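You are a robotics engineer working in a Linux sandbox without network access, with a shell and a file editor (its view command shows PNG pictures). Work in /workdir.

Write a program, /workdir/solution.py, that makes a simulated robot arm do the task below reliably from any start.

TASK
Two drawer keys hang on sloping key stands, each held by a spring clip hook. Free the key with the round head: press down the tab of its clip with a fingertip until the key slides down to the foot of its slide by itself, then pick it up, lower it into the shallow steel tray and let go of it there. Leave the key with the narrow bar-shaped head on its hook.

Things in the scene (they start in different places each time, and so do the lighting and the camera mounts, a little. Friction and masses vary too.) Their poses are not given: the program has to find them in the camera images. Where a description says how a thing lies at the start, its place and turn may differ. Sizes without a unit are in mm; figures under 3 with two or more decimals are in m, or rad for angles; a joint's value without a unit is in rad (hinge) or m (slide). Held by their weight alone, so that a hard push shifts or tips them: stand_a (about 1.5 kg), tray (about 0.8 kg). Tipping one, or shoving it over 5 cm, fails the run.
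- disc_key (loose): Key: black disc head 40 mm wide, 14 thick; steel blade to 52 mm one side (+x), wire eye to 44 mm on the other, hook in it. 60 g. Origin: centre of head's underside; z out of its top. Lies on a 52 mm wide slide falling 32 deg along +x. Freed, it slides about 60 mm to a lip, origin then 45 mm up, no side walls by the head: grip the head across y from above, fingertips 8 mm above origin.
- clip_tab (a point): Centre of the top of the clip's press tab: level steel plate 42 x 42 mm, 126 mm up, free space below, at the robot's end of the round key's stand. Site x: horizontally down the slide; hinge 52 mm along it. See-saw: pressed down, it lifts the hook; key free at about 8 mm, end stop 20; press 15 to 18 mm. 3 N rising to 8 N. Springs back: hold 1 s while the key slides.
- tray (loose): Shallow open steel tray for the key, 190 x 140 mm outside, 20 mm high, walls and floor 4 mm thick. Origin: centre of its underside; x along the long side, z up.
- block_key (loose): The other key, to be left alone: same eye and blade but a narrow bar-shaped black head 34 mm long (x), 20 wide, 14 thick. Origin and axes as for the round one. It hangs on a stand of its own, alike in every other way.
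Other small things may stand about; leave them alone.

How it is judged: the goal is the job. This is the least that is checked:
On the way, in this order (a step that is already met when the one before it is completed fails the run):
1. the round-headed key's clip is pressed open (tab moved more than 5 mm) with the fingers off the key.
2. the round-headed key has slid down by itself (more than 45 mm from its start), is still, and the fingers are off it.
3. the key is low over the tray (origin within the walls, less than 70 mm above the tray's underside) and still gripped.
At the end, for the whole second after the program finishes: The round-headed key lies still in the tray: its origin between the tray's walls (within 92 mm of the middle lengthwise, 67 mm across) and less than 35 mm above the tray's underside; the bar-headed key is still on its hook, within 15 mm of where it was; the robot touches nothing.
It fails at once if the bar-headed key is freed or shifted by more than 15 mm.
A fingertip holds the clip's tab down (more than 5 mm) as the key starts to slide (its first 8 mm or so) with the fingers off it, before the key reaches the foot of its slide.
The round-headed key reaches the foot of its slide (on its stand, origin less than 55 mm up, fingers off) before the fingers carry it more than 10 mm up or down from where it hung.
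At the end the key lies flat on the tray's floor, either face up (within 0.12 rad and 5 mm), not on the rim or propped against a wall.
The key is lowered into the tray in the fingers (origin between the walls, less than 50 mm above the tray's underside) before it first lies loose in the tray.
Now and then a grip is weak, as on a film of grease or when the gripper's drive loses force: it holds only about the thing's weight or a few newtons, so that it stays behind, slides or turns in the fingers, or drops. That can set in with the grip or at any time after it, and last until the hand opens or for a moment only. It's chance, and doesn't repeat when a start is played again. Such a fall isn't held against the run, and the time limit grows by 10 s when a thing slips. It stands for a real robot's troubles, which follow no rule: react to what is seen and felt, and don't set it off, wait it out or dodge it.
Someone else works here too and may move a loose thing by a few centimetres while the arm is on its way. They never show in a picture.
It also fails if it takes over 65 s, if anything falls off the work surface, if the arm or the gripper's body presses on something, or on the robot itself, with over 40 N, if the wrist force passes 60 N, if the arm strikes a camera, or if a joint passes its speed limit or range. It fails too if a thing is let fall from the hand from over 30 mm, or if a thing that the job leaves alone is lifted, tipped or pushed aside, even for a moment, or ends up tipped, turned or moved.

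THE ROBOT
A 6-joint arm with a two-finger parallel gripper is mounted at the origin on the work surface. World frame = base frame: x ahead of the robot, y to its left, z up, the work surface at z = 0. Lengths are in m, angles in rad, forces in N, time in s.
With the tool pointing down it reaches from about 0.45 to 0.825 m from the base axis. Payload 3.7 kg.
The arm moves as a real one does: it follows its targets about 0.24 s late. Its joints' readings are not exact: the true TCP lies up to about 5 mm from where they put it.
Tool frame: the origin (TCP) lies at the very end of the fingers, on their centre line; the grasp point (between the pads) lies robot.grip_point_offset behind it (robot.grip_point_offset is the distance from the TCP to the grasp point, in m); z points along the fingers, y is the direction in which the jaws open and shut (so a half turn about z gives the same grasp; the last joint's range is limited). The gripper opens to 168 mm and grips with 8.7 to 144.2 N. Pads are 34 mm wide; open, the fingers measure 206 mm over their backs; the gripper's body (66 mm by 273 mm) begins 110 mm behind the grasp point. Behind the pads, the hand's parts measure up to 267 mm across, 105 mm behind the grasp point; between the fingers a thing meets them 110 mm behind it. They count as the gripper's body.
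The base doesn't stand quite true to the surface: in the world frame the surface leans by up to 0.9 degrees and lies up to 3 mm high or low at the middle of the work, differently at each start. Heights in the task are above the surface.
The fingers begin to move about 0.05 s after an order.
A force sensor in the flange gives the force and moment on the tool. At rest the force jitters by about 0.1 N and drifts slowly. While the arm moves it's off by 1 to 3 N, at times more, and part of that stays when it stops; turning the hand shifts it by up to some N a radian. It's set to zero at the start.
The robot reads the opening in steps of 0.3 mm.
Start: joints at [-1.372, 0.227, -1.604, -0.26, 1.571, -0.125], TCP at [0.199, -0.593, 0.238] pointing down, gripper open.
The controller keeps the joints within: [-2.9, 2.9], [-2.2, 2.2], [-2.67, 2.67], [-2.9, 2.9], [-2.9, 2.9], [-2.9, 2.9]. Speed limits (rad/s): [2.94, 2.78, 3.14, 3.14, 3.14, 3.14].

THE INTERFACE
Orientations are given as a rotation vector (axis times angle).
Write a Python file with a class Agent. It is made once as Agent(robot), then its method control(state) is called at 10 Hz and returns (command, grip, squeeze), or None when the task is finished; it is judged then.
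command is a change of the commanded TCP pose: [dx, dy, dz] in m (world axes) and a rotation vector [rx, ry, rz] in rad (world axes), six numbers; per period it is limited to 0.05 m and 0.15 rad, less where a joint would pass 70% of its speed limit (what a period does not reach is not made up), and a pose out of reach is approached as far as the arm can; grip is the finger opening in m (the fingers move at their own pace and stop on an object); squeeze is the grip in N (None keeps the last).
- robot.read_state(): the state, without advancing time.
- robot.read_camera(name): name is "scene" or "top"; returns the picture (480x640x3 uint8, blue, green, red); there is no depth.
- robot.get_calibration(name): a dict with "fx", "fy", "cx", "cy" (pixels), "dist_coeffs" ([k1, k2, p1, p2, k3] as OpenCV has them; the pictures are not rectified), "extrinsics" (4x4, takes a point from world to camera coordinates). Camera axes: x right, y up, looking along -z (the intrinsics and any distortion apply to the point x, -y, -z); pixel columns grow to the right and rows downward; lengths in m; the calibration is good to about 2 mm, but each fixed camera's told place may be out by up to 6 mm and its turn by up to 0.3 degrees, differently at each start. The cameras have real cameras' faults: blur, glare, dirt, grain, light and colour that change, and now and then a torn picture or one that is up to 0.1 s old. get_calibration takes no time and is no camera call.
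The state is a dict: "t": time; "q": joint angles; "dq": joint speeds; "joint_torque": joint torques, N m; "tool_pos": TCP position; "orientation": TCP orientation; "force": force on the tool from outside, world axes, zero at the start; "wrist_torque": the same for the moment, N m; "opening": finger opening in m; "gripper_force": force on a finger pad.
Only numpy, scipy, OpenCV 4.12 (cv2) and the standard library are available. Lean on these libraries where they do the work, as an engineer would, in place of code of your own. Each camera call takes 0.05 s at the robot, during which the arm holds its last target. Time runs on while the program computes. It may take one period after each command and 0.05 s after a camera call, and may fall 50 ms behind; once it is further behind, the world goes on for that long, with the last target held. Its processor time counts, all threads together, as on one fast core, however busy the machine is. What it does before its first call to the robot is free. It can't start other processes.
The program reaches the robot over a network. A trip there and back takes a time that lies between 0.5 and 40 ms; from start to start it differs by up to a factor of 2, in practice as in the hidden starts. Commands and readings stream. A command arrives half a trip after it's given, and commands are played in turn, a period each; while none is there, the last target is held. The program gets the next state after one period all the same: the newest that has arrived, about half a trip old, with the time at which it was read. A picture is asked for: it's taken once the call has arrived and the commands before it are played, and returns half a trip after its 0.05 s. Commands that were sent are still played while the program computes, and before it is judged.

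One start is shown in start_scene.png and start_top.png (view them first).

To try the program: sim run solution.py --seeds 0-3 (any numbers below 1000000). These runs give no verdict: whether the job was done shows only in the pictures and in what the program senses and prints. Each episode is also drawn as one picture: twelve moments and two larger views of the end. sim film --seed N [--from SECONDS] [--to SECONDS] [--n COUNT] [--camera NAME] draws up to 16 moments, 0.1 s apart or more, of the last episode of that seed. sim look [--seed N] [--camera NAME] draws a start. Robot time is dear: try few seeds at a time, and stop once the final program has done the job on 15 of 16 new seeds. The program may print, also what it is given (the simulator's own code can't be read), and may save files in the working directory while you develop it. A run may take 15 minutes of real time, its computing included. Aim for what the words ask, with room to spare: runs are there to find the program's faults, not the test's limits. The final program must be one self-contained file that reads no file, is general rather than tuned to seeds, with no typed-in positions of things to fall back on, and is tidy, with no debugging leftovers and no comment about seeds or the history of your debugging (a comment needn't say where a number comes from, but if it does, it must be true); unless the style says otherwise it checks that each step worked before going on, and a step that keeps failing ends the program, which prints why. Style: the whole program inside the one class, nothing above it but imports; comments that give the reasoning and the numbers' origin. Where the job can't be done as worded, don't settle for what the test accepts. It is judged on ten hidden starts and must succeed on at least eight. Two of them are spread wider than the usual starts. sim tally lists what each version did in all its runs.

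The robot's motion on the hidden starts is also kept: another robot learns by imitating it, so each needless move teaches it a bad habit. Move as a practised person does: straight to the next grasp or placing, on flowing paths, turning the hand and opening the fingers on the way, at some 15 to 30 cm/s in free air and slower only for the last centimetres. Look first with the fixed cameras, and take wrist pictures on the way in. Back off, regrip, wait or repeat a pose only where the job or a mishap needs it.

View /workdir/start_scene.png

View /workdir/start_top.png

```bash
cd /workdir; ls -la; sim --help; sim run --help; sim look --help; sim film --help; nproc; python3 -c "import cv2,scipy,sys;print(cv2.__version__,scipy.__version__,sys.version)"
```

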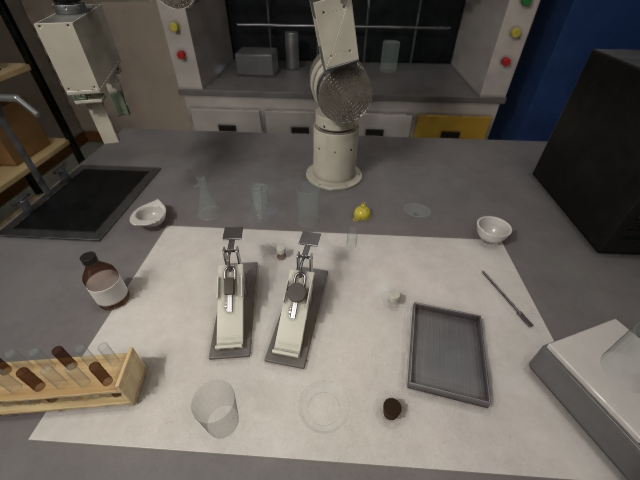

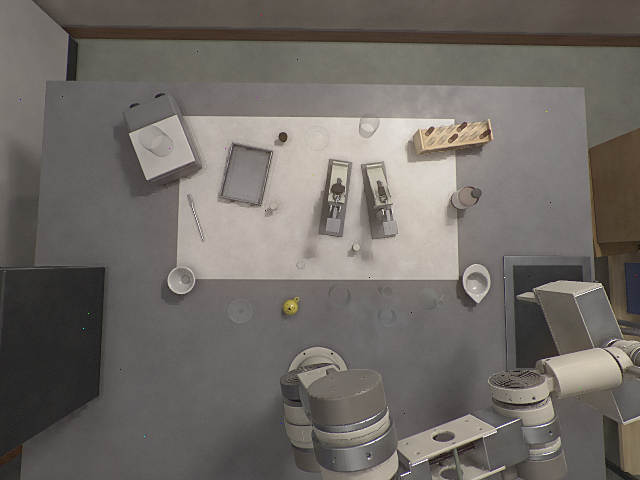

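```text
total 772
drwxr-xr-x  3 agent agent   4096 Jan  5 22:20 .
drwxr-xr-x 23 root  root    4096 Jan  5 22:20 ..
drwxr-xr-x  2 agent agent   4096 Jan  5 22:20 pics
-rw-r--r--  1 agent agent 339335 Jan  1  1970 start_scene.png
-rw-r--r--  1 agent agent 437157 Jan  1  1970 start_top.png
usage: sim [-h] {run,look,film,tally} ...

positional arguments:
  {run,look,film,tally}

options:
  -h, --help            show this help message and exit
usage: sim run [-h] [--seeds SEEDS] [--film] program

positional arguments:
  program

options:
  -h, --help     show this help message and exit
  --seeds SEEDS
  --film
usage: sim look [-h] [--seed SEED] [--camera CAMERA]

options:
  -h, --help       show this help message and exit
  --seed SEED
  --camera CAMERA
usage: sim film [-h] [--seed SEED] [--from START] [--to STOP] [--n N]
                [--camera CAMERA]

options:
  -h, --help       show this help message and exit
  --seed SEED
  --from START
  --to STOP
  --n N
  --camera CAMERA
4
4.12.0 1.16.1 3.13.15 (main, Aug  5 2026, 12:25:43) [GCC 15.3.0]
```

```bash
cd /workdir; mkdir -p dev data; cat > dev/grab.py <<'E'
import numpy as np, cv2, pickle, time, os
class Agent:
    def __init__(s, robot):
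        s.r=robot
    def control(s, st):
        r=s.r
        d={'cal':{n:r.get_calibration(n) for n in('scene','top')},'st':st,'im':{n:[r.read_camera(n) for i in range(4)] for n in('scene','top')}}
        print(d['cal'],st,r.grip_point_offset,[a for a in dir(r) if a[0]!='_'])
        f='/workdir/data/g_%d.pkl'%(time.time()*1000)
        pickle.dump(d,open(f,'wb'));print(f)
        return None
E
time sim run dev/grab.py --seeds 0-1; time sim look --seed 2; ls pics data; sim tally
```

```text
seed 0: ran (1.85 s)
  peaks (forces smoothed over 0.04 s; joint_speed as a share of its limit): {'wrist_N': 0.03, 'joint_speed': 0.0}
  printed:
    {'scene': {'fx': 332.13333333333327, 'fy': 332.13333333333327, 'cx': 319.5, 'cy': 239.5, 'dist_coeffs': array([0.0016, 0.    , 0.    , 0.    , 0.    ]), 'extrinsics': array([[-1.40212676e-02,  9.99795428e-01,  1.45775695e-02,
             6.63800734e-03],
           [-6.81769699e-01, -2.02238037e-02,  7.31287273e-01,
             2.53447773e-01],
           [ 7.31432486e-01,  3.15029403e-04,  6.81913791e-01,
            -1.18811118e+00],
           [ 0.00000000e+00,  0.00000000e+00,  0.00000000e+00,
             1.00000000e+00]])}, 'top': {'fx': 366.73, 'fy': 366.79, 'cx': 320.78, 'cy': 231.74, 'dist_coeffs': array([-3.283e-02,  3.659e-02, -2.300e-04,  3.000e-05, -1.260e-02]), 'extrinsics': array([[-0.00735051, -0.99995359, -0.00622775, -0.01145211],
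           [ 0.99641318, -0.00784924,  0.08425652, -0.49327145],
           [-0.08430149, -0.00558609,  0.99642464, -1.20085772],
           [ 0.        ,  0.        ,  0.        ,  1.        ]])}} {'t': 0.0, 'q': array([-1.37210217,  0.22722513, -1.60422737, -0.25952446,  1.57080159,
           -0.1251103 ]), 'dq': array([ 0.00017515, -0.00023637, -0.00088442, -0.00067086, -0.00034764,
           -0.00027873]), 'joint_torque': array([-1.41742683e-01, -4.45115130e+01,  3.70326494e+01, -8.79422288e+00,
           -1.45006430e-02,  4.65762793e-03]), 'tool_pos': array([ 0.19883239, -0.59232551,  0.23798096]), 'orientation': array([-2.54984889e+00,  1.83385115e+00,  1.29645784e-03]), 'force': array([0., 0., 0.]), 'wrist_torque': array([-3.20908995e-05, -4.51529208e-04,  2.73134714e-04]), 'gripper_force': 0.0, 'opening': 0.168112} 0.0115 ['IKError', 'get_calibration', 'grip_point_offset', 'read_camera', 'read_state']
    /workdir/data/g_1799187844160.pkl
seed 1: ran (1.83 s)
  peaks (forces smoothed over 0.04 s; joint_speed as a share of its limit): {'wrist_N': 0.02, 'joint_speed': 0.0}
  printed:
    {'scene': {'fx': 332.13333333333327, 'fy': 332.13333333333327, 'cx': 319.5, 'cy': 239.5, 'dist_coeffs': array([0.0016, 0.    , 0.    , 0.    , 0.    ]), 'extrinsics': array([[ 0.03946461,  0.99919969,  0.0065218 , -0.02842183],
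           [-0.64730983,  0.02059304,  0.76194876,  0.24179928],
           [ 0.76120466, -0.03429163,  0.64760447, -1.17457718],
           [ 0.        ,  0.        ,  0.        ,  1.        ]])}, 'top': {'fx': 366.73, 'fy': 366.79, 'cx': 320.78, 'cy': 231.74, 'dist_coeffs': array([-3.283e-02,  3.659e-02, -2.300e-04,  3.000e-05, -1.260e-02]), 'extrinsics': array([[-2.01403691e-02, -9.99796010e-01, -1.51768336e-03,
             9.63444299e-03],
           [ 9.96440858e-01, -2.01970131e-02,  8.18394648e-02,
            -4.89520947e-01],
           [-8.18534231e-02,  1.35995326e-04,  9.96644369e-01,
            -1.22164221e+00],
           [ 0.00000000e+00,  0.00000000e+00,  0.00000000e+00,
             1.00000000e+00]])}} {'t': 0.0, 'q': array([-1.37210621,  0.22723367, -1.60495585, -0.2595375 ,  1.57079646,
           -0.12509746]), 'dq': array([-0.00010979,  0.00021122, -0.00088156,  0.00017958,  0.00095605,
            0.00069396]), 'joint_torque': array([ 5.58023092e-01, -4.47752103e+01,  3.35681067e+01, -8.76280963e+00,
            4.56641306e-02,  1.09439273e-02]), 'tool_pos': array([ 0.19877191, -0.59204596,  0.23758208]), 'orientation': array([-2.54943607e+00,  1.83358688e+00,  2.13457986e-03]), 'force': array([0., 0., 0.]), 'wrist_torque': array([0.00523348, 0.00348879, 0.00197203]), 'gripper_force': 0.0, 'opening': 0.168112} 0.0115 ['IKError', 'get_calibration', 'grip_point_offset', 'read_camera', 'read_state']
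    /workdir/data/g_1799187843604.pkl
2 run
picture: /workdir/pics/look_1.png
data:
g_1799187843604.pkl
g_1799187844160.pkl

pics:
look_1.png
version 1, dev/grab.py: 2 runs, on seeds 0-1; peak wrist force 0 N, highest fall 0 mm, largest shift of a thing to be left alone 0 mm
The program as it stands hasn't run.

real	0m14.494s
user	0m0.028s
sys	0m0.021s

real	0m6.110s
user	0m0.037s
sys	0m0.010s
```

```bash
cd /workdir; cat > dev/crop.py <<'E'
import pickle,glob,cv2,numpy as np,sys
for i,f in enumerate(sorted(glob.glob('data/g_*.pkl'))):
    d=pickle.load(open(f,'rb'))
    a=np.mean(d['im']['scene'],0).astype('uint8')[200:420,170:520]
    b=np.mean(d['im']['top'],0).astype('uint8')[120:270,200:433]
    cv2.imwrite(f'pics/c{i}.png',np.vstack([cv2.resize(a,(1400,880),interpolation=cv2.INTER_CUBIC),cv2.resize(b,(1400,900),interpolation=cv2.INTER_CUBIC)]))
E
python3 dev/crop.py
```

View /workdir/pics/c0.png

View /workdir/pics/c1.png

View /workdir/pics/look_1.png

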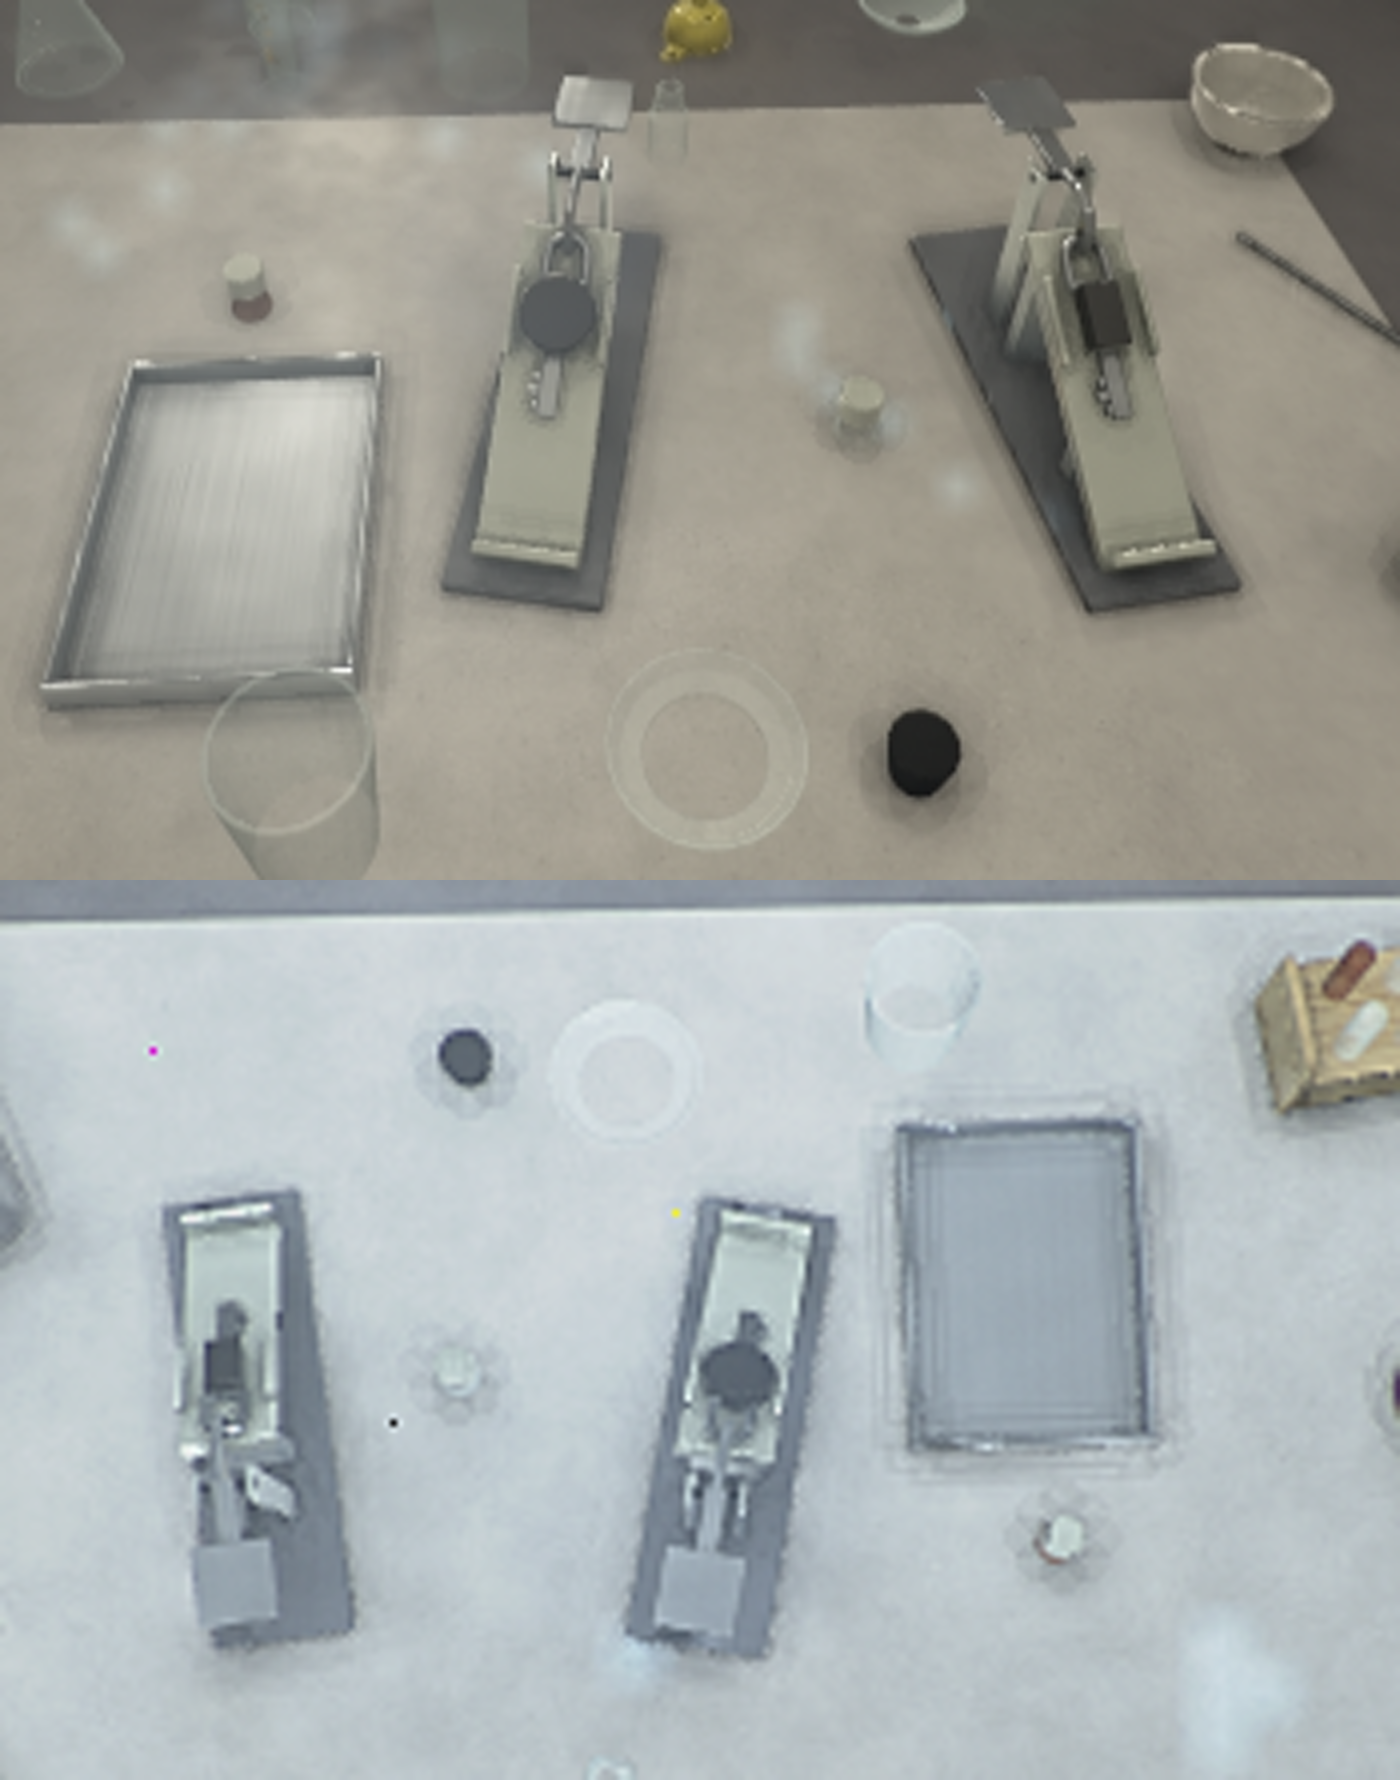

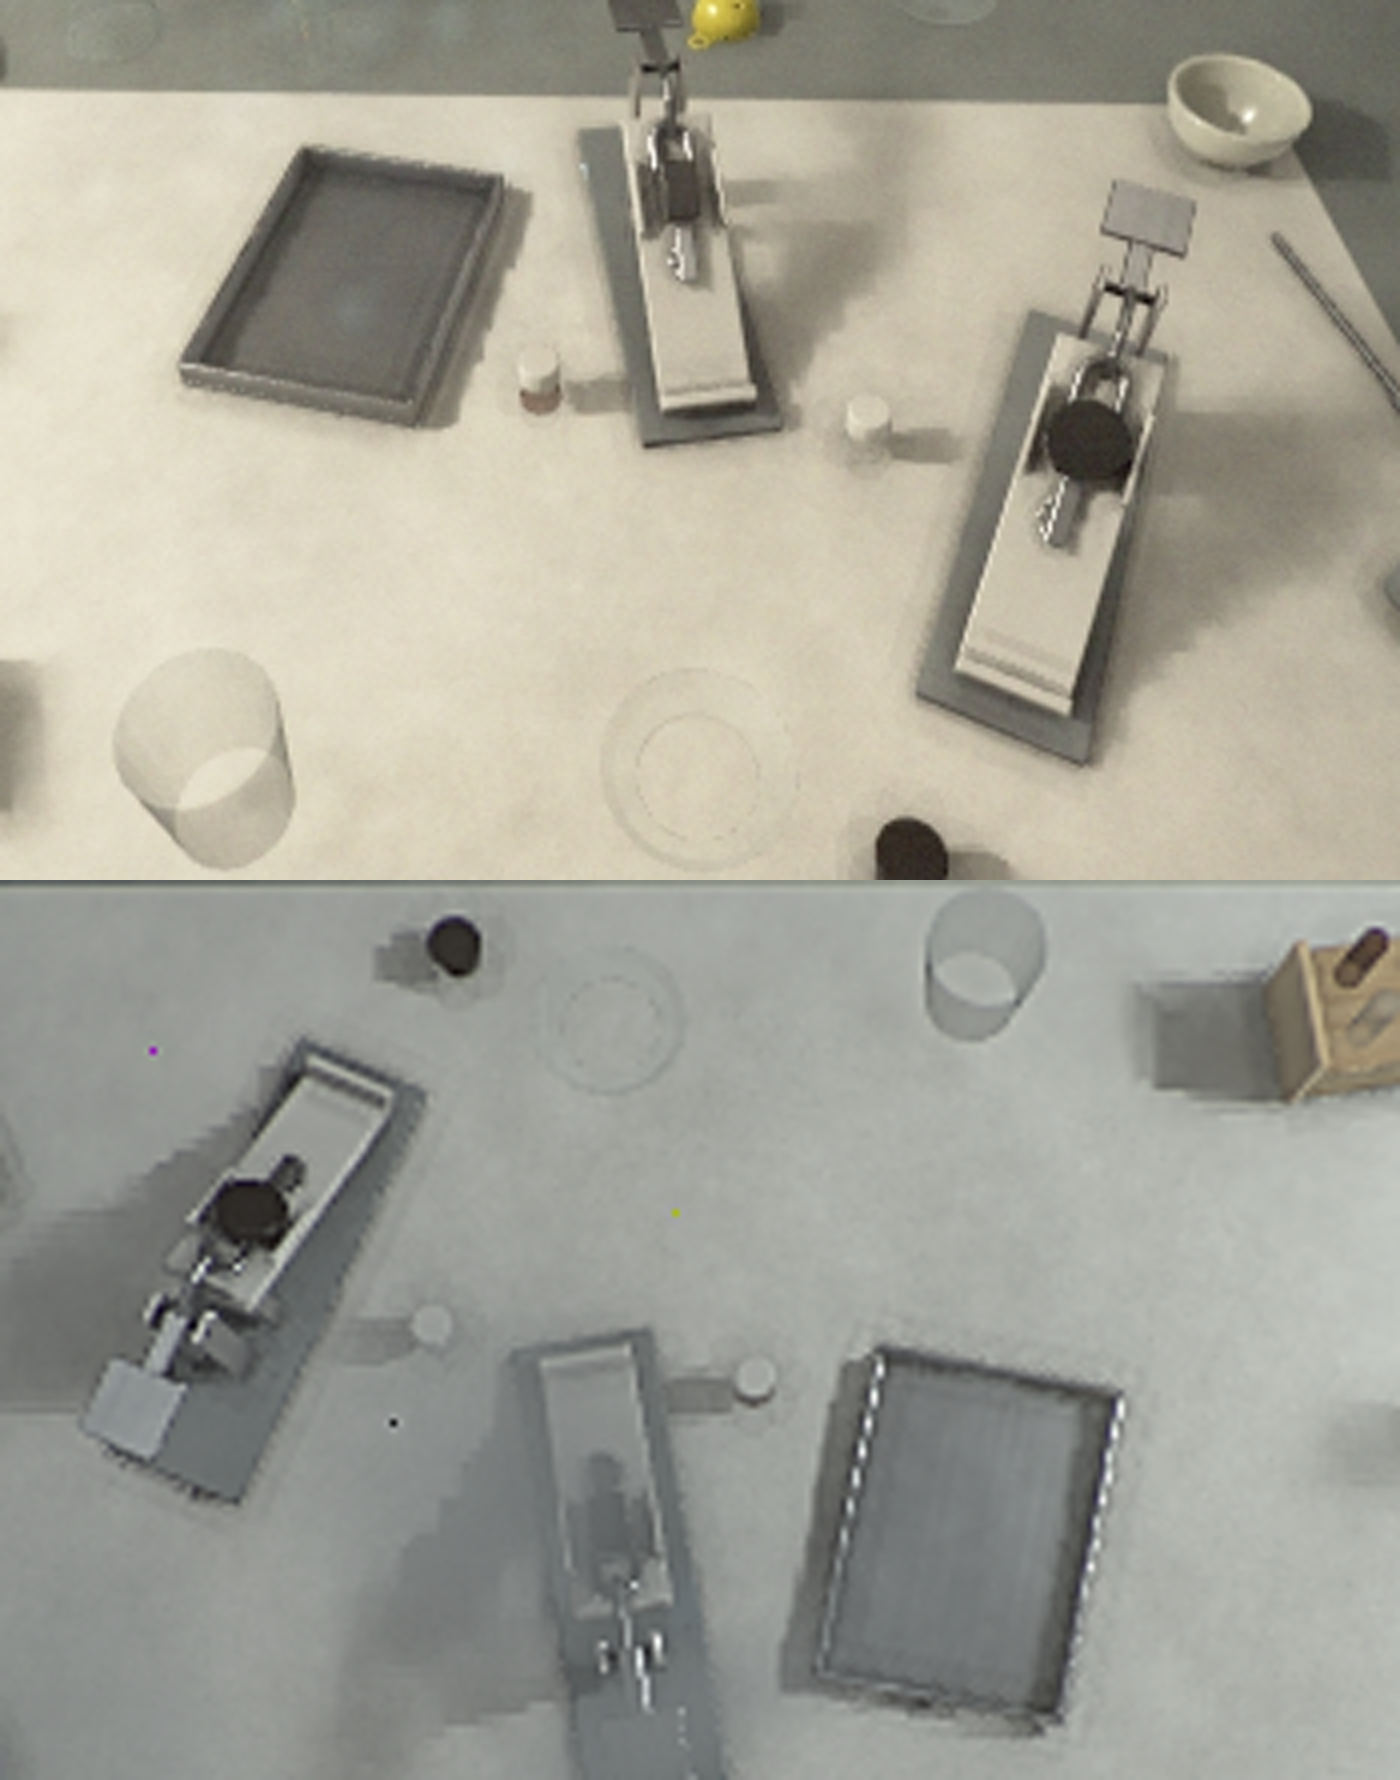

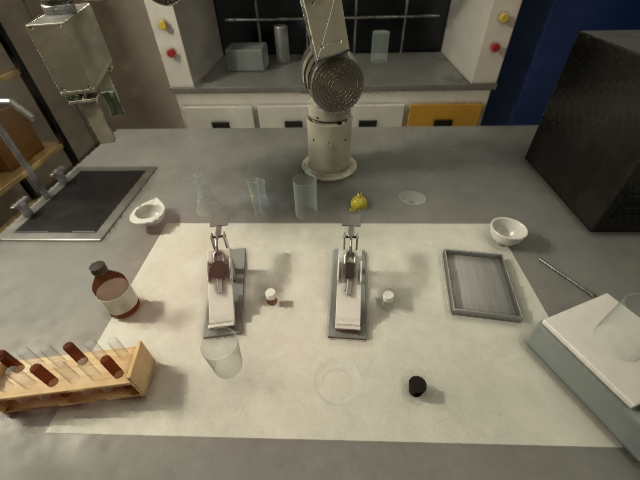

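```bash
cd /workdir; sed -i "/print(d\['cal'\]/d; s/range(4)/range(3)/" dev/grab.py; sim run dev/grab.py --seeds 2-13 | grep -v peaks | tr '\n' ' '
cat > dev/hand.py <<'E'
import numpy as np, cv2, pickle, time
from scipy.spatial.transform import Rotation as R
class Agent:
    def __init__(s, robot):
        s.r=robot; s.g=s.run(); s.log=[]; s.pics=[]
    def control(s, st):
        s.st=st; s.log.append(st)
        return next(s.g,None)
    def run(s):
        p=s.st['tool_pos'].copy(); r=R.from_rotvec(s.st['orientation'])
        def O(yaw,tilt): return R.from_euler('z',yaw)*R.from_euler('y',tilt)*R.from_euler('x',np.pi)
        for P,Q,g,n in [((.75,0,.3),O(0,0),.06,35),((.75,0,.3),O(0,-.6),.0,12),((.75,0,.3),R.from_euler('y',-.6)*O(1.57,0),.0,18),((.7,0,.2),O(0,0),.0,18),((.7,0,.2),O(0,.3),.06,10)]:
            d=(np.array(P)-p)/n; w=(Q*r.inv()).as_rotvec()/n
            for i in range(n): yield np.r_[d,w],g,20
            for i in range(8): yield np.zeros(6),g,20
            p=np.array(P); r=Q
            s.pics.append((s.st,{c:[s.r.read_camera(c) for i in range(2)] for c in('scene','top')}))
            print(np.round(s.st['tool_pos'],4),np.round(s.st['q'],3),np.round(s.st['force'],2),s.st['opening'],s.st['gripper_force'])
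        pickle.dump(dict(cal={n:s.r.get_calibration(n) for n in('scene','top')},log=s.log,pics=s.pics),open('/workdir/data/hand.pkl','wb'))
E
sim run dev/hand.py --seeds 2
```

```text
seed 2: ran (1.75 s)   printed:     /workdir/data/g_1799187931115.pkl seed 3: ran (1.71 s)   printed:     /workdir/data/g_1799187933896.pkl seed 4: ran (1.74 s)   printed:     /workdir/data/g_1799187933915.pkl seed 5: ran (1.68 s)   printed:     /workdir/data/g_1799187934024.pkl seed 6: ran (1.76 s)   printed:     /workdir/data/g_1799187943940.pkl seed 7: ran (1.68 s)   printed:     /workdir/data/g_1799187946686.pkl seed 8: ran (1.71 s)   printed:     /workdir/data/g_1799187946635.pkl seed 9: ran (1.71 s)   printed:     /workdir/data/g_1799187946117.pkl seed 10: ran (1.72 s)   printed:     /workdir/data/g_1799187956596.pkl seed 11: ran (1.71 s)   printed:     /workdir/data/g_1799187957893.pkl seed 12: ran (1.72 s)   printed:     /workdir/data/g_1799187958243.pkl seed 13: ran (1.69 s)   printed:     /workdir/data/g_1799187959677.pkl 12 run seed 2: ran (16.11 s)
  peaks (forces smoothed over 0.04 s; joint_speed as a share of its limit): {'wrist_N': 2.58, 'joint_speed': 0.35}
  printed:
    [ 7.498e-01 -5.000e-04  3.014e-01] [-0.105  0.606 -0.874  0.088  1.571 -0.105] [ 0.03  1.38 -0.01] 0.059888000000000004 0.0
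    [ 7.502e-01 -5.000e-04  3.012e-01] [-0.137  0.352 -1.856 -1.234  1.648 -0.114] [-0.6   0.96  0.24] 0.000608 0.0
    [ 7.500e-01 -5.000e-04  3.005e-01] [-0.138  0.352 -1.856 -1.231  1.651 -1.684] [-2.39  0.87 -0.58] 0.000608 0.0
    [ 7.001e-01 -3.000e-04  2.011e-01] [-0.112  0.474 -1.387 -0.293  1.571 -0.113] [0.21 1.01 0.25] 0.000608 0.0
    [ 7.000e-01 -5.000e-04  2.012e-01] [-0.099  0.815 -0.666  0.385  1.542 -0.095] [ 0.37  1.24 -0.4 ] 0.059888000000000004 0.0
seed 2 drawn, picture: /workdir/pics/film_15_2.png
1 run
```

```bash
cd /workdir/data; i=0; for n in 844160 843604 931115 933896 933915 934024 943940 946686 946635 946117 956596 957893 958243 959677; do mv g_1799187$n.pkl s$(printf %02d $i).pkl; i=$((i+1)); done; cd ..
cat > dev/m.py <<'E'
import pickle,glob,cv2,numpy as np
D=[pickle.load(open(f,'rb')) for f in sorted(glob.glob('data/s*.pkl'))][2:]
T=[np.hstack([d['im']['scene'][0][180:440,110:570],cv2.resize(d['im']['top'][0][100:300,160:480],(416,260))]) for d in D]
cv2.imwrite('pics/m.png',np.vstack([np.hstack(T[i:i+2]) for i in range(0,12,2)]))
h=pickle.load(open('data/hand.pkl','rb'))
T=[cv2.resize(p[1]['scene'][0][20:300,200:450],None,fx=2.5,fy=2.5,interpolation=cv2.INTER_CUBIC) for p in h['pics']]
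T.append(cv2.resize(h['pics'][3][1]['top'][0][60:340,200:450],None,fx=2.5,fy=2.5))
cv2.imwrite('pics/h.png',np.vstack([np.hstack(T[:3]),np.hstack(T[3:])]))
E
python3 dev/m.py
```

View /workdir/pics/m.png

View /workdir/pics/h.png

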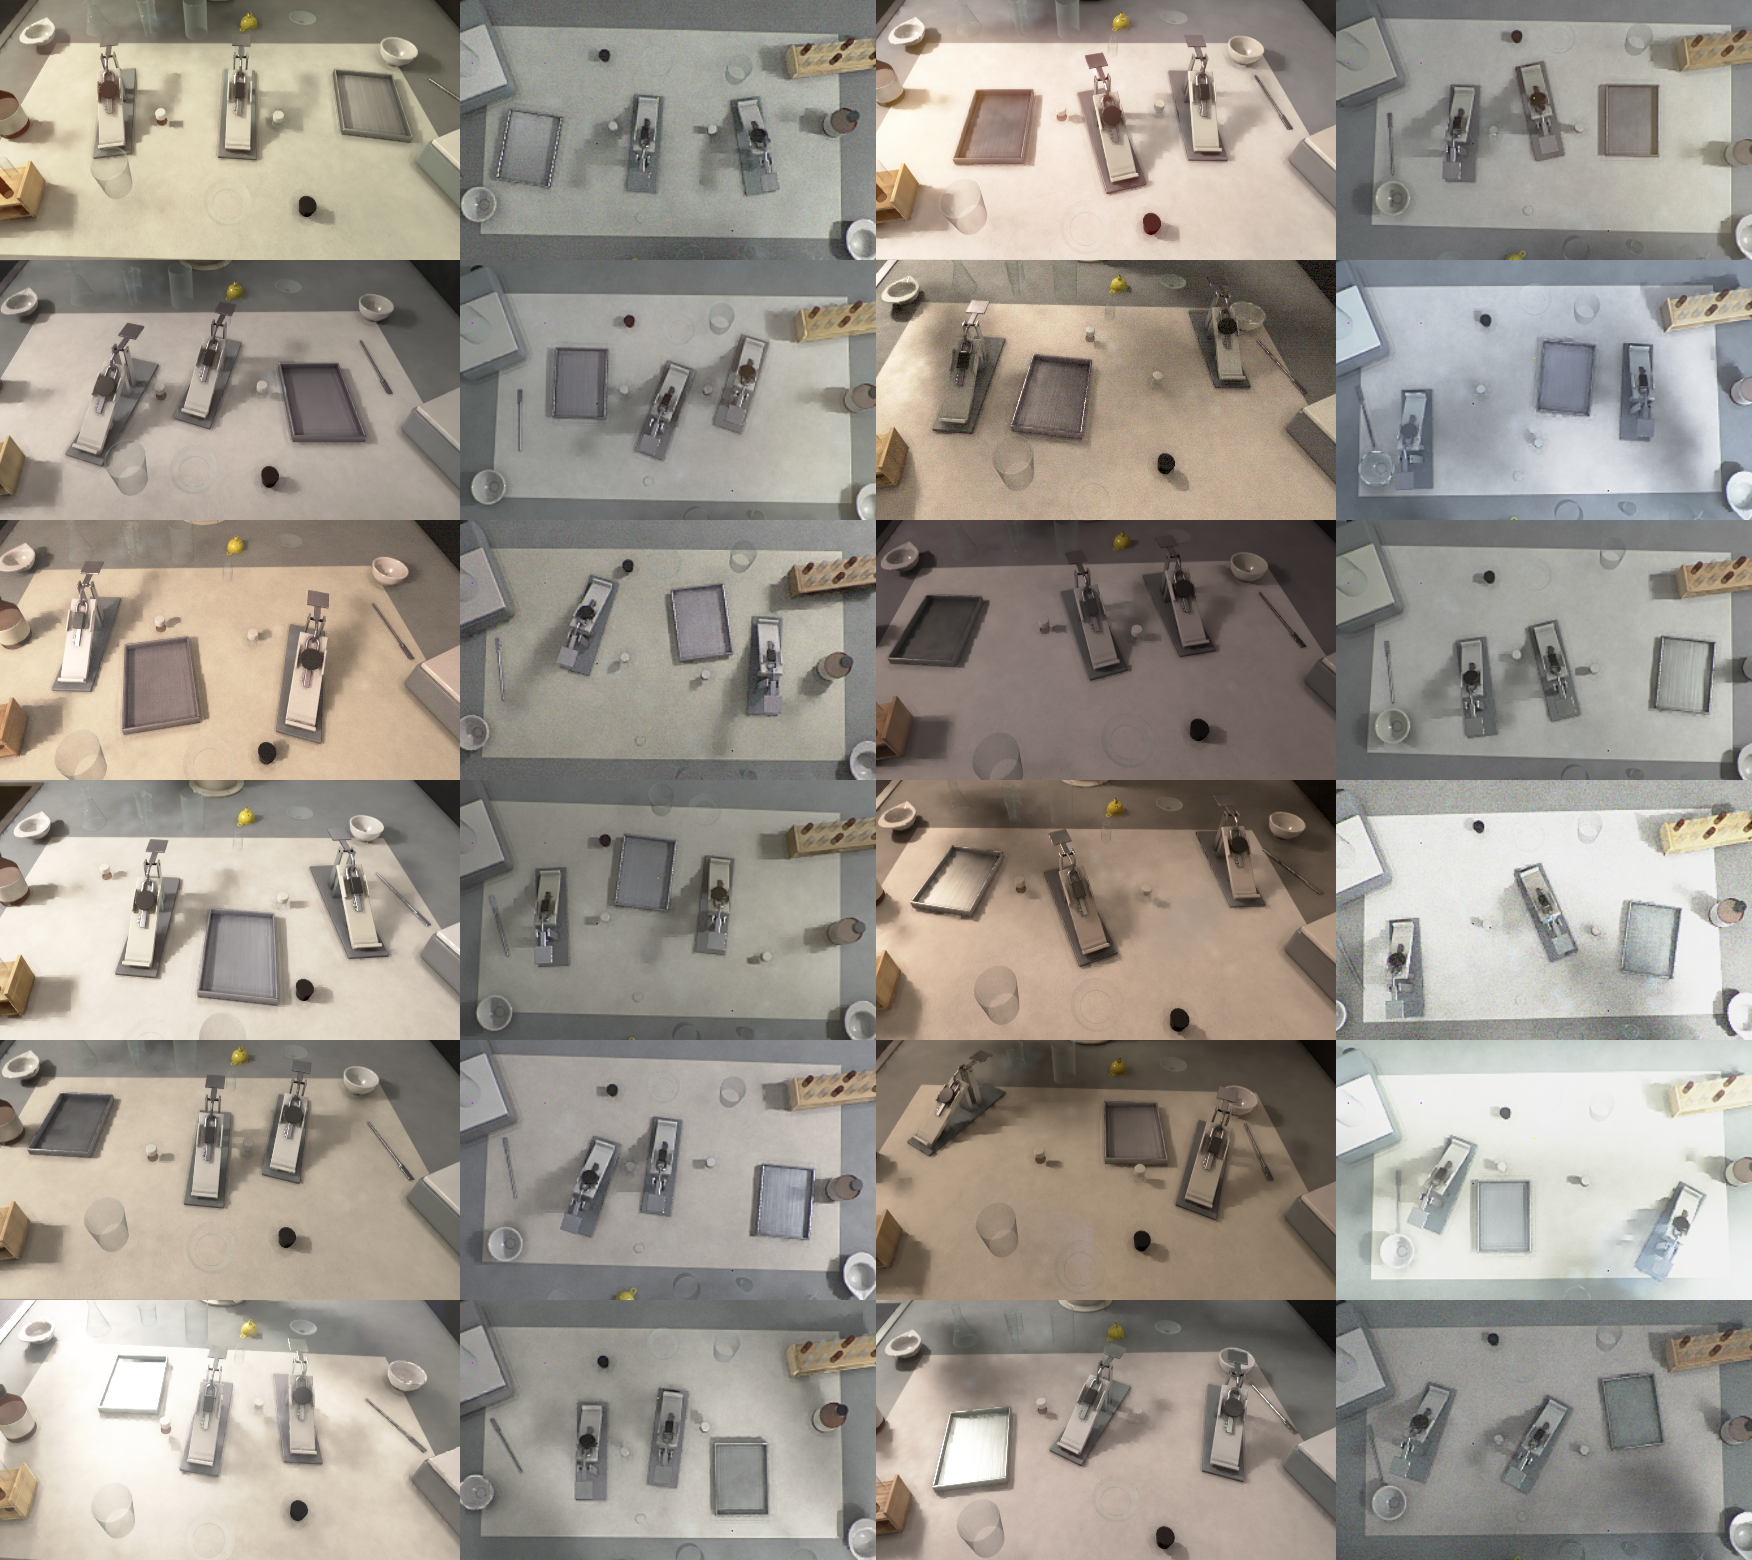

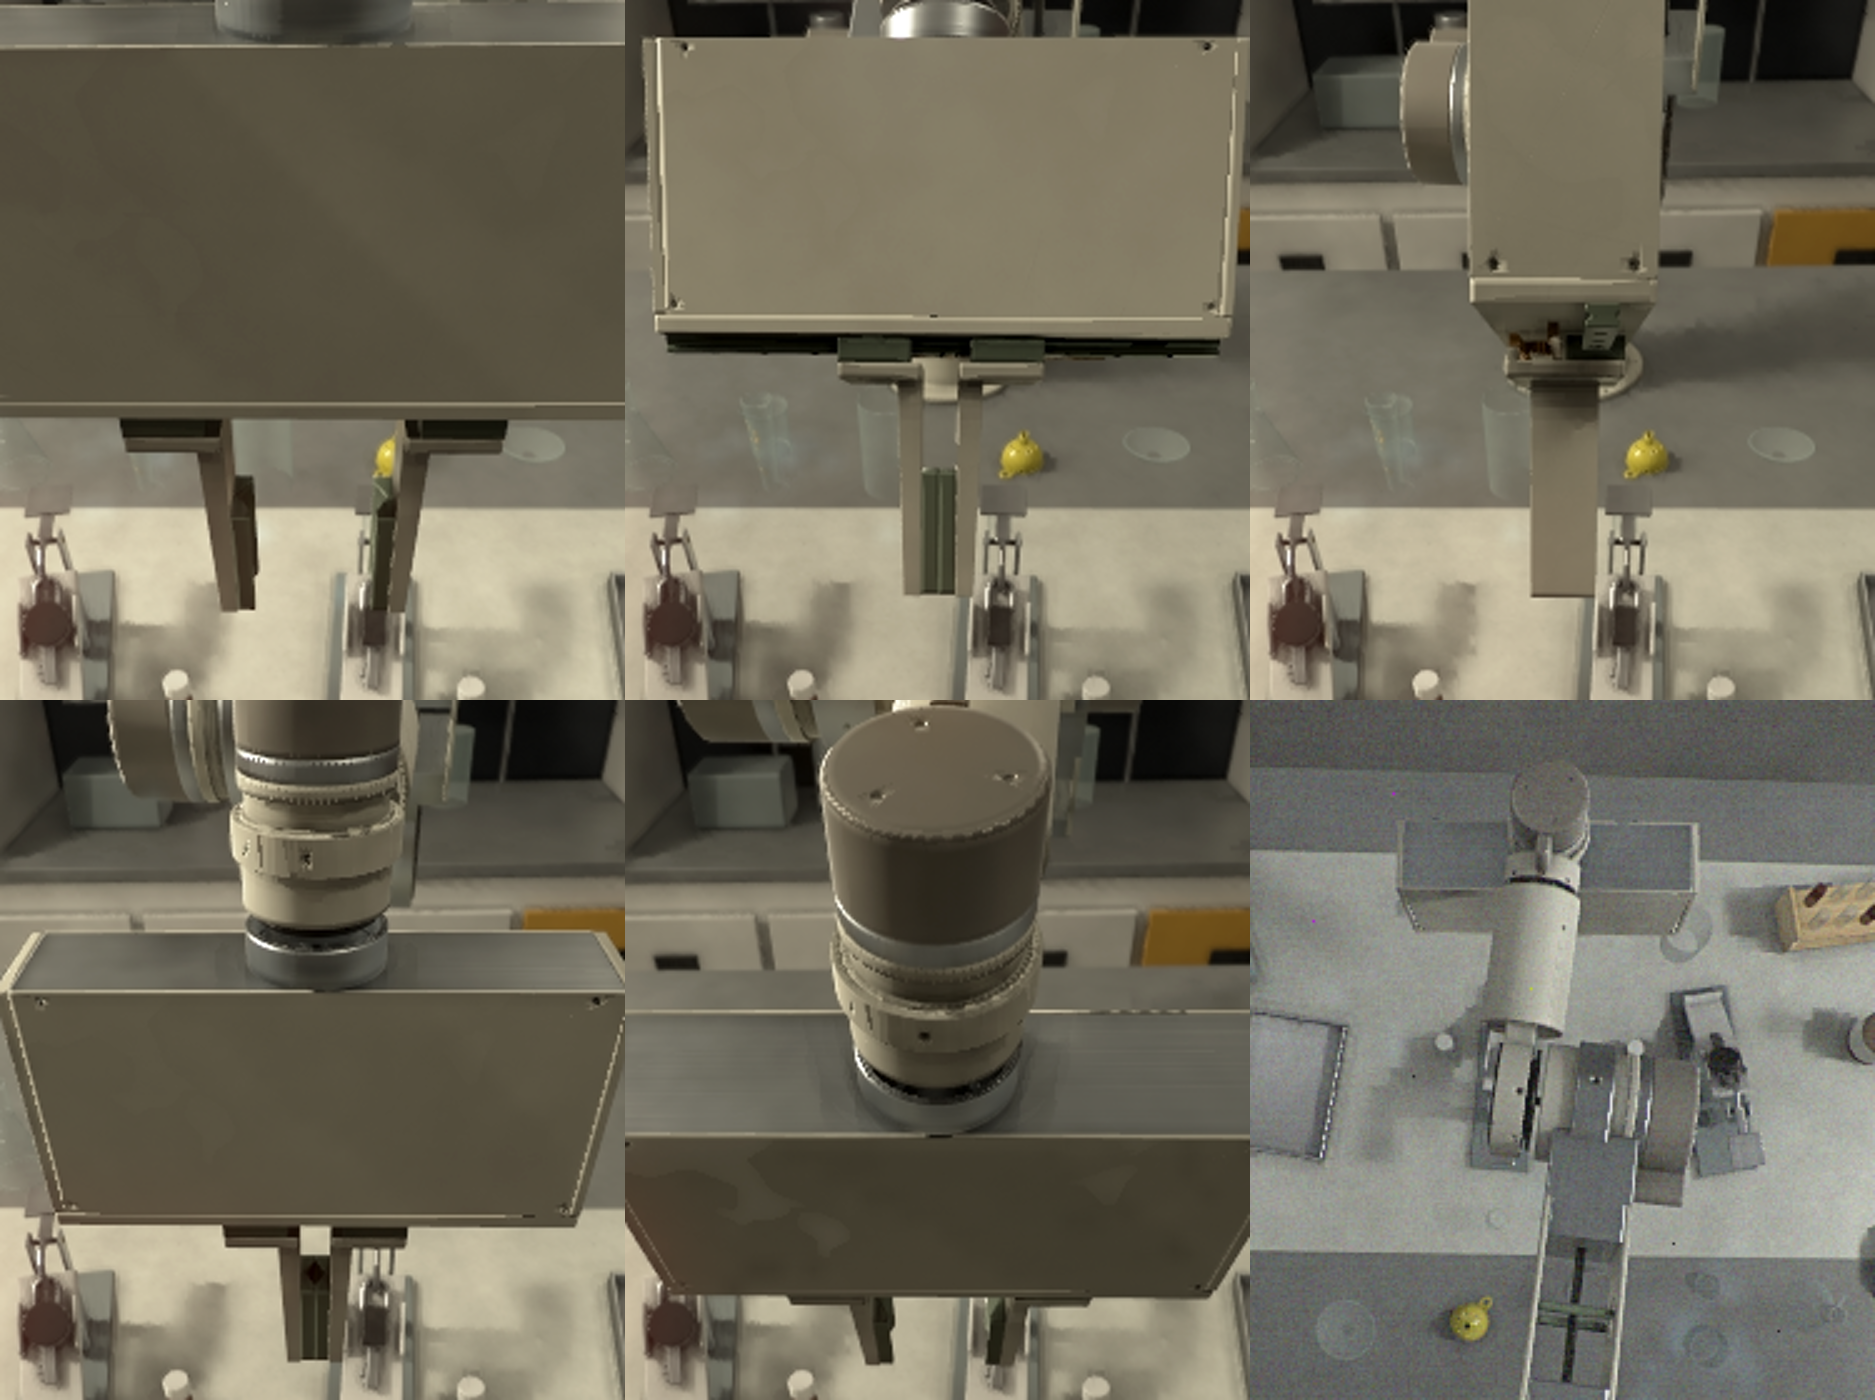

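```bash
cd /workdir; cat > dev/common.py <<'E'
import pickle,glob,cv2,numpy as np
from scipy.spatial.transform import Rotation as R
from scipy.optimize import least_squares
np.set_printoptions(precision=4,suppress=True,linewidth=160)
def load(i): return pickle.load(open(f'/workdir/data/s{i:02d}.pkl','rb'))
def proj(c,P):
    E=c['extrinsics'];q=P@E[:3,:3].T+E[:3,3];x=q[...,0]/-q[...,2];y=q[...,1]/q[...,2]
    k1,k2,p1,p2,k3=c['dist_coeffs'];r=x*x+y*y;f=1+r*(k1+r*(k2+r*k3))
    return np.stack([c['fx']*(x*f+2*p1*x*y+p2*(r+2*x*x))+c['cx'],c['fy']*(y*f+p1*(r+2*y*y)+2*p2*x*y)+c['cy']],-1)
E
cat > dev/tri.py <<'E'
from common import *
d=load(1)
def tri(s,t):
    s=(np.array(s)+.5)/4-.5+[170,200];t=(np.array(t)-[0,880]+.5)/[1400/233,6]-.5+[200,120]
    r=least_squares(lambda P:np.r_[proj(d['cal']['scene'],P)-s,proj(d['cal']['top'],P)-t],[.6,0,0]);return r.x,r.fun
pts=dict(tab=((593,102),(700,1590)),head=((558,313),(738,1375)),bfl=((443,585),(836,1218)),bfr=((603,603),(703,1196)),bbr=((661,233),(626,1635)),lipl=((473,543),(812,1222)),lipr=((580,555),(722,1210)),topl=((527,224),(772,1465)),topr=((620,229),(675,1455)),hinge=((581,170),(715,1490)),blade=((545,415),(752,1313)))
o={k:tri(*v) for k,v in pts.items()}
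a=(o['lipl'][0]+o['lipr'][0])/2-o['tab'][0];yaw=np.arctan2(a[1],a[0]);print(yaw,o['tab'])
for k,(P,f) in o.items(): print(k,R.from_euler('z',-yaw).apply(P-o['tab'][0]*[1,1,0]),f)
for n in('scene','top'):print(np.linalg.inv(d['cal'][n]['extrinsics'])[:3,3])
h=pickle.load(open('data/hand.pkl','rb'));L=h['log']
q=np.array([s['q'] for s in L]);P=np.array([s['tool_pos'] for s in L]);O=R.from_rotvec([s['orientation'] for s in L])
z=O.apply([0,0,1]);Ri=R.from_euler('z',-q[:,:1]);Pl=Ri.apply(P);zl=Ri.apply(z)
a2=q[:,1];a3=q[:,1]-q[:,2];a4=a3+q[:,3];Z=0*a2
cols=[np.c_[Z,Z,Z+1],np.c_[Z,Z+1,Z]]+[np.c_[np.sin(a),Z,np.cos(a)] for a in(a2,a3,a4)]+[zl]
A=np.stack([c.ravel() for c in cols],1);x=np.linalg.lstsq(A,Pl.ravel())[0];print(x,np.abs(A@x-Pl.ravel()).max())
for s in L[:50]:print(round(s['t'],3),s['tool_pos'],s['force'],s['wrist_torque'],round(s['opening'],4))
E
python3 dev/tri.py
```

```text
-0.18376738237694049 (array([0.4624, 0.0088, 0.1177]), array([ 1.3735, -0.0072,  1.9025,  0.0308]))
tab [0.     0.     0.1177] [ 1.3735 -0.0072  1.9025  0.0308]
head [ 0.1217 -0.0005  0.0739] [ 1.2275 -0.0041  1.9465 -0.0097]
bfl [ 0.2359 -0.04   -0.0062] [ 1.0419  0.0027  1.8609 -0.1335]
bfr [ 0.2351  0.0391 -0.0044] [ 0.9358 -0.0052  1.6896  0.0329]
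bbr [-0.0252  0.0403 -0.0016] [ 1.3052 -0.0113  1.774   0.0975]
lipl [ 0.2255 -0.0261  0.0172] [ 0.9774  0.0011  1.7353 -0.095 ]
lipr [0.2238 0.0261 0.0164] [ 0.9345 -0.0041  1.6682  0.0107]
topl [ 0.0742 -0.0254  0.0889] [ 1.0666 -0.0019  1.5975 -0.037 ]
topr [0.0709 0.0251 0.0894] [ 1.3656 -0.009   2.0518  0.0646]
hinge [0.0533 0.0011 0.1128] [ 1.2617 -0.0058  1.8544  0.0162]
blade [ 0.1627 -0.0011  0.0419] [ 1.0251 -0.0027  1.6993 -0.0224]
[ 1.0517 -0.0169  0.5766]
[ 0.388  -0.0001  1.2576]
[0.3096 0.078  0.3346 0.3257 0.2302 0.3134] 8.881784197001252e-16
0.0 [ 0.1988 -0.592   0.2376] [0. 0. 0.] [-0.0001  0.0008  0.0006] 0.1681
0.092 [ 0.1988 -0.592   0.2376] [-0.0381  0.1531 -0.0976] [-0.0089  0.0056  0.0009] 0.1669
0.192 [ 0.2009 -0.5893  0.2372] [-1.7881 -2.1564 -0.5363] [-0.2415  0.2129 -0.0071] 0.1547
0.292 [ 0.2101 -0.5791  0.2377] [-1.6197 -0.9007 -1.0224] [-0.1331  0.1368 -0.0131] 0.1395
0.392 [ 0.2244 -0.5652  0.241 ] [-0.6575 -0.6707 -0.3187] [-0.0447  0.0408  0.0036] 0.124
0.492 [ 0.2401 -0.5497  0.2443] [-0.2538 -1.0824 -0.0759] [ 0.0028 -0.0003  0.0034] 0.1085
0.592 [ 0.2558 -0.5336  0.2466] [ 0.3406 -0.2186  0.587 ] [-0.007   0.0064  0.0078] 0.093
0.692 [ 0.2714 -0.5168  0.2483] [ 0.4951  0.5229 -0.4766] [ 0.0073 -0.0036  0.0016] 0.0772
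0.792 [ 0.2871 -0.5     0.25  ] [ 0.0414 -0.6397  0.446 ] [ 0.015  -0.0055  0.0023] 0.0635
0.892 [ 0.3028 -0.4831  0.2518] [ 0.7535 -0.7836  0.6145] [ 0.0092  0.0017 -0.0025] 0.0605
0.992 [ 0.3185 -0.4662  0.2536] [ 0.2263 -0.0653  0.4054] [ 0.025  -0.0047  0.0103] 0.0602
1.092 [ 0.3341 -0.4492  0.2554] [ 0.0703 -0.2735  0.2453] [ 0.0137 -0.0015 -0.0098] 0.0599
1.192 [ 0.3498 -0.4323  0.2571] [-0.6971 -0.9075  0.7844] [ 0.0161  0.0042 -0.0001] 0.0599
1.292 [ 0.3655 -0.4153  0.2589] [ 0.4941 -1.1117  0.1003] [ 0.0137  0.0014 -0.0028] 0.0599
1.392 [ 0.3812 -0.3984  0.2607] [ 0.0326 -0.4872 -0.8666] [ 0.0125 -0.0047 -0.0047] 0.0599
1.492 [ 0.3966 -0.381   0.2617] [ 0.5584 -0.1108 -0.8464] [0.0261 0.0012 0.0011] 0.0599
1.592 [ 0.412  -0.3638  0.263 ] [ 0.2207  1.0517 -0.6241] [ 0.0048 -0.0161  0.0021] 0.0599
1.692 [ 0.4278 -0.347   0.2655] [-0.0222 -0.1497 -0.4346] [ 0.0191 -0.0071 -0.0084] 0.0599
1.792 [ 0.4435 -0.3301  0.2677] [-0.4601 -0.0578 -0.3269] [0.0262 0.0045 0.0001] 0.0599
1.892 [ 0.4591 -0.3131  0.2694] [-0.3487  0.3724  0.7818] [ 0.0168 -0.0014 -0.0066] 0.0599
1.992 [ 0.4748 -0.2962  0.2711] [-1.108   0.9293 -0.6043] [ 0.013  -0.0073 -0.0122] 0.0599
2.092 [ 0.4905 -0.2793  0.273 ] [-0.0033  0.1647 -0.3276] [ 0.0254 -0.0167 -0.0018] 0.0599
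2.192 [ 0.5061 -0.2623  0.2748] [-0.4419  1.2439  0.4145] [ 0.017  -0.0004 -0.0127] 0.0599
2.292 [ 0.5218 -0.2454  0.2766] [ 0.6215  0.706  -0.3464] [ 0.0175  0.0082 -0.0018] 0.0599
2.392 [ 0.5375 -0.2285  0.2784] [-0.4915  0.6042 -0.0909] [ 0.0243  0.0092 -0.0024] 0.0599
2.492 [ 0.5531 -0.2115  0.2803] [-0.5073  0.665  -0.1574] [ 0.019  -0.0111 -0.0073] 0.0599
2.592 [ 0.5688 -0.1946  0.2821] [-0.0383  0.7324  0.3915] [ 0.0148 -0.0021 -0.0156] 0.0599
2.692 [ 0.5845 -0.1776  0.284 ] [-0.4618  0.3973 -0.2105] [ 0.0227 -0.0064 -0.009 ] 0.0599
2.792 [ 0.6002 -0.1607  0.2858] [-0.1947  0.5044 -1.2279] [ 0.0164 -0.0001 -0.0036] 0.0599
2.892 [ 0.6159 -0.1437  0.2877] [-1.2177  1.194  -0.6368] [ 0.0237 -0.0038 -0.0155] 0.0599
2.992 [ 0.6316 -0.1268  0.2895] [0.3878 0.16   0.2983] [ 0.0257 -0.0038 -0.0083] 0.0599
3.092 [ 0.6474 -0.1098  0.2914] [-0.0698  1.3004 -0.063 ] [ 0.0172 -0.0155 -0.0116] 0.0599
3.192 [ 0.6631 -0.0929  0.2933] [-0.7475  0.5067 -0.1813] [ 0.0319 -0.0059 -0.0125] 0.0599
3.292 [ 0.6788 -0.0759  0.2952] [ 0.2679  0.1984 -0.4247] [ 0.0172 -0.0007 -0.0053] 0.0599
3.392 [ 0.6946 -0.059   0.2971] [-0.1665  0.4939  0.4491] [ 0.0252 -0.0036 -0.0041] 0.0599
3.492 [ 0.7104 -0.042   0.2991] [-0.9081  0.7646  0.157 ] [ 0.017   0.0013 -0.0085] 0.0599
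3.592 [ 0.7262 -0.0251  0.3011] [0.6077 0.7952 0.6842] [ 0.0704 -0.0474  0.0021] 0.0599
3.692 [ 0.7392 -0.0105  0.3008] [1.4866 2.4383 1.1091] [ 0.2294 -0.2167 -0.0013] 0.0599
3.792 [ 0.745  -0.0025  0.299 ] [ 0.4385  2.327  -0.5379] [ 0.1823 -0.1256 -0.0049] 0.0599
3.892 [ 0.7476 -0.0003  0.3004] [ 0.0741  1.8494 -0.1392] [ 0.0976 -0.0507 -0.0028] 0.0599
3.992 [ 0.7489 -0.0004  0.3025] [0.0589 1.0743 0.1538] [ 0.0004 -0.0161 -0.0028] 0.0599
4.092 [ 0.7495 -0.0005  0.3029] [0.2666 0.7826 0.425 ] [ 0.0199 -0.0004 -0.0052] 0.0599
4.192 [ 0.7497 -0.0005  0.3021] [-0.4488  1.1369  0.4018] [ 0.0122 -0.0048 -0.0027] 0.0599
4.292 [ 0.7498 -0.0005  0.3014] [ 0.0299  1.384  -0.0118] [ 0.0131 -0.0062 -0.0078] 0.0599
4.692 [ 0.7501 -0.0005  0.301 ] [0.4853 1.3769 0.8546] [ 0.0091  0.0099 -0.0028] 0.059
4.792 [ 0.7515 -0.0007  0.2996] [1.6971 1.4347 0.4327] [ 0.0044 -0.1205 -0.0076] 0.0468
4.892 [ 0.7516 -0.0007  0.2976] [ 0.6819  0.7241 -0.7661] [ 0.0228  0.0329 -0.0042] 0.0316
4.992 [ 0.7518 -0.0007  0.2992] [-0.2853  1.4223 -0.644 ] [ 0.0192  0.1768 -0.0029] 0.0161
5.092 [ 0.752  -0.0008  0.301 ] [ 0.2254  0.9053 -0.2412] [0.03   0.3203 0.0017] 0.003
5.192 [ 0.7521 -0.0008  0.3014] [-0.028   1.1907  0.0408] [ 0.0106  0.4607 -0.0037] 0.0006
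```

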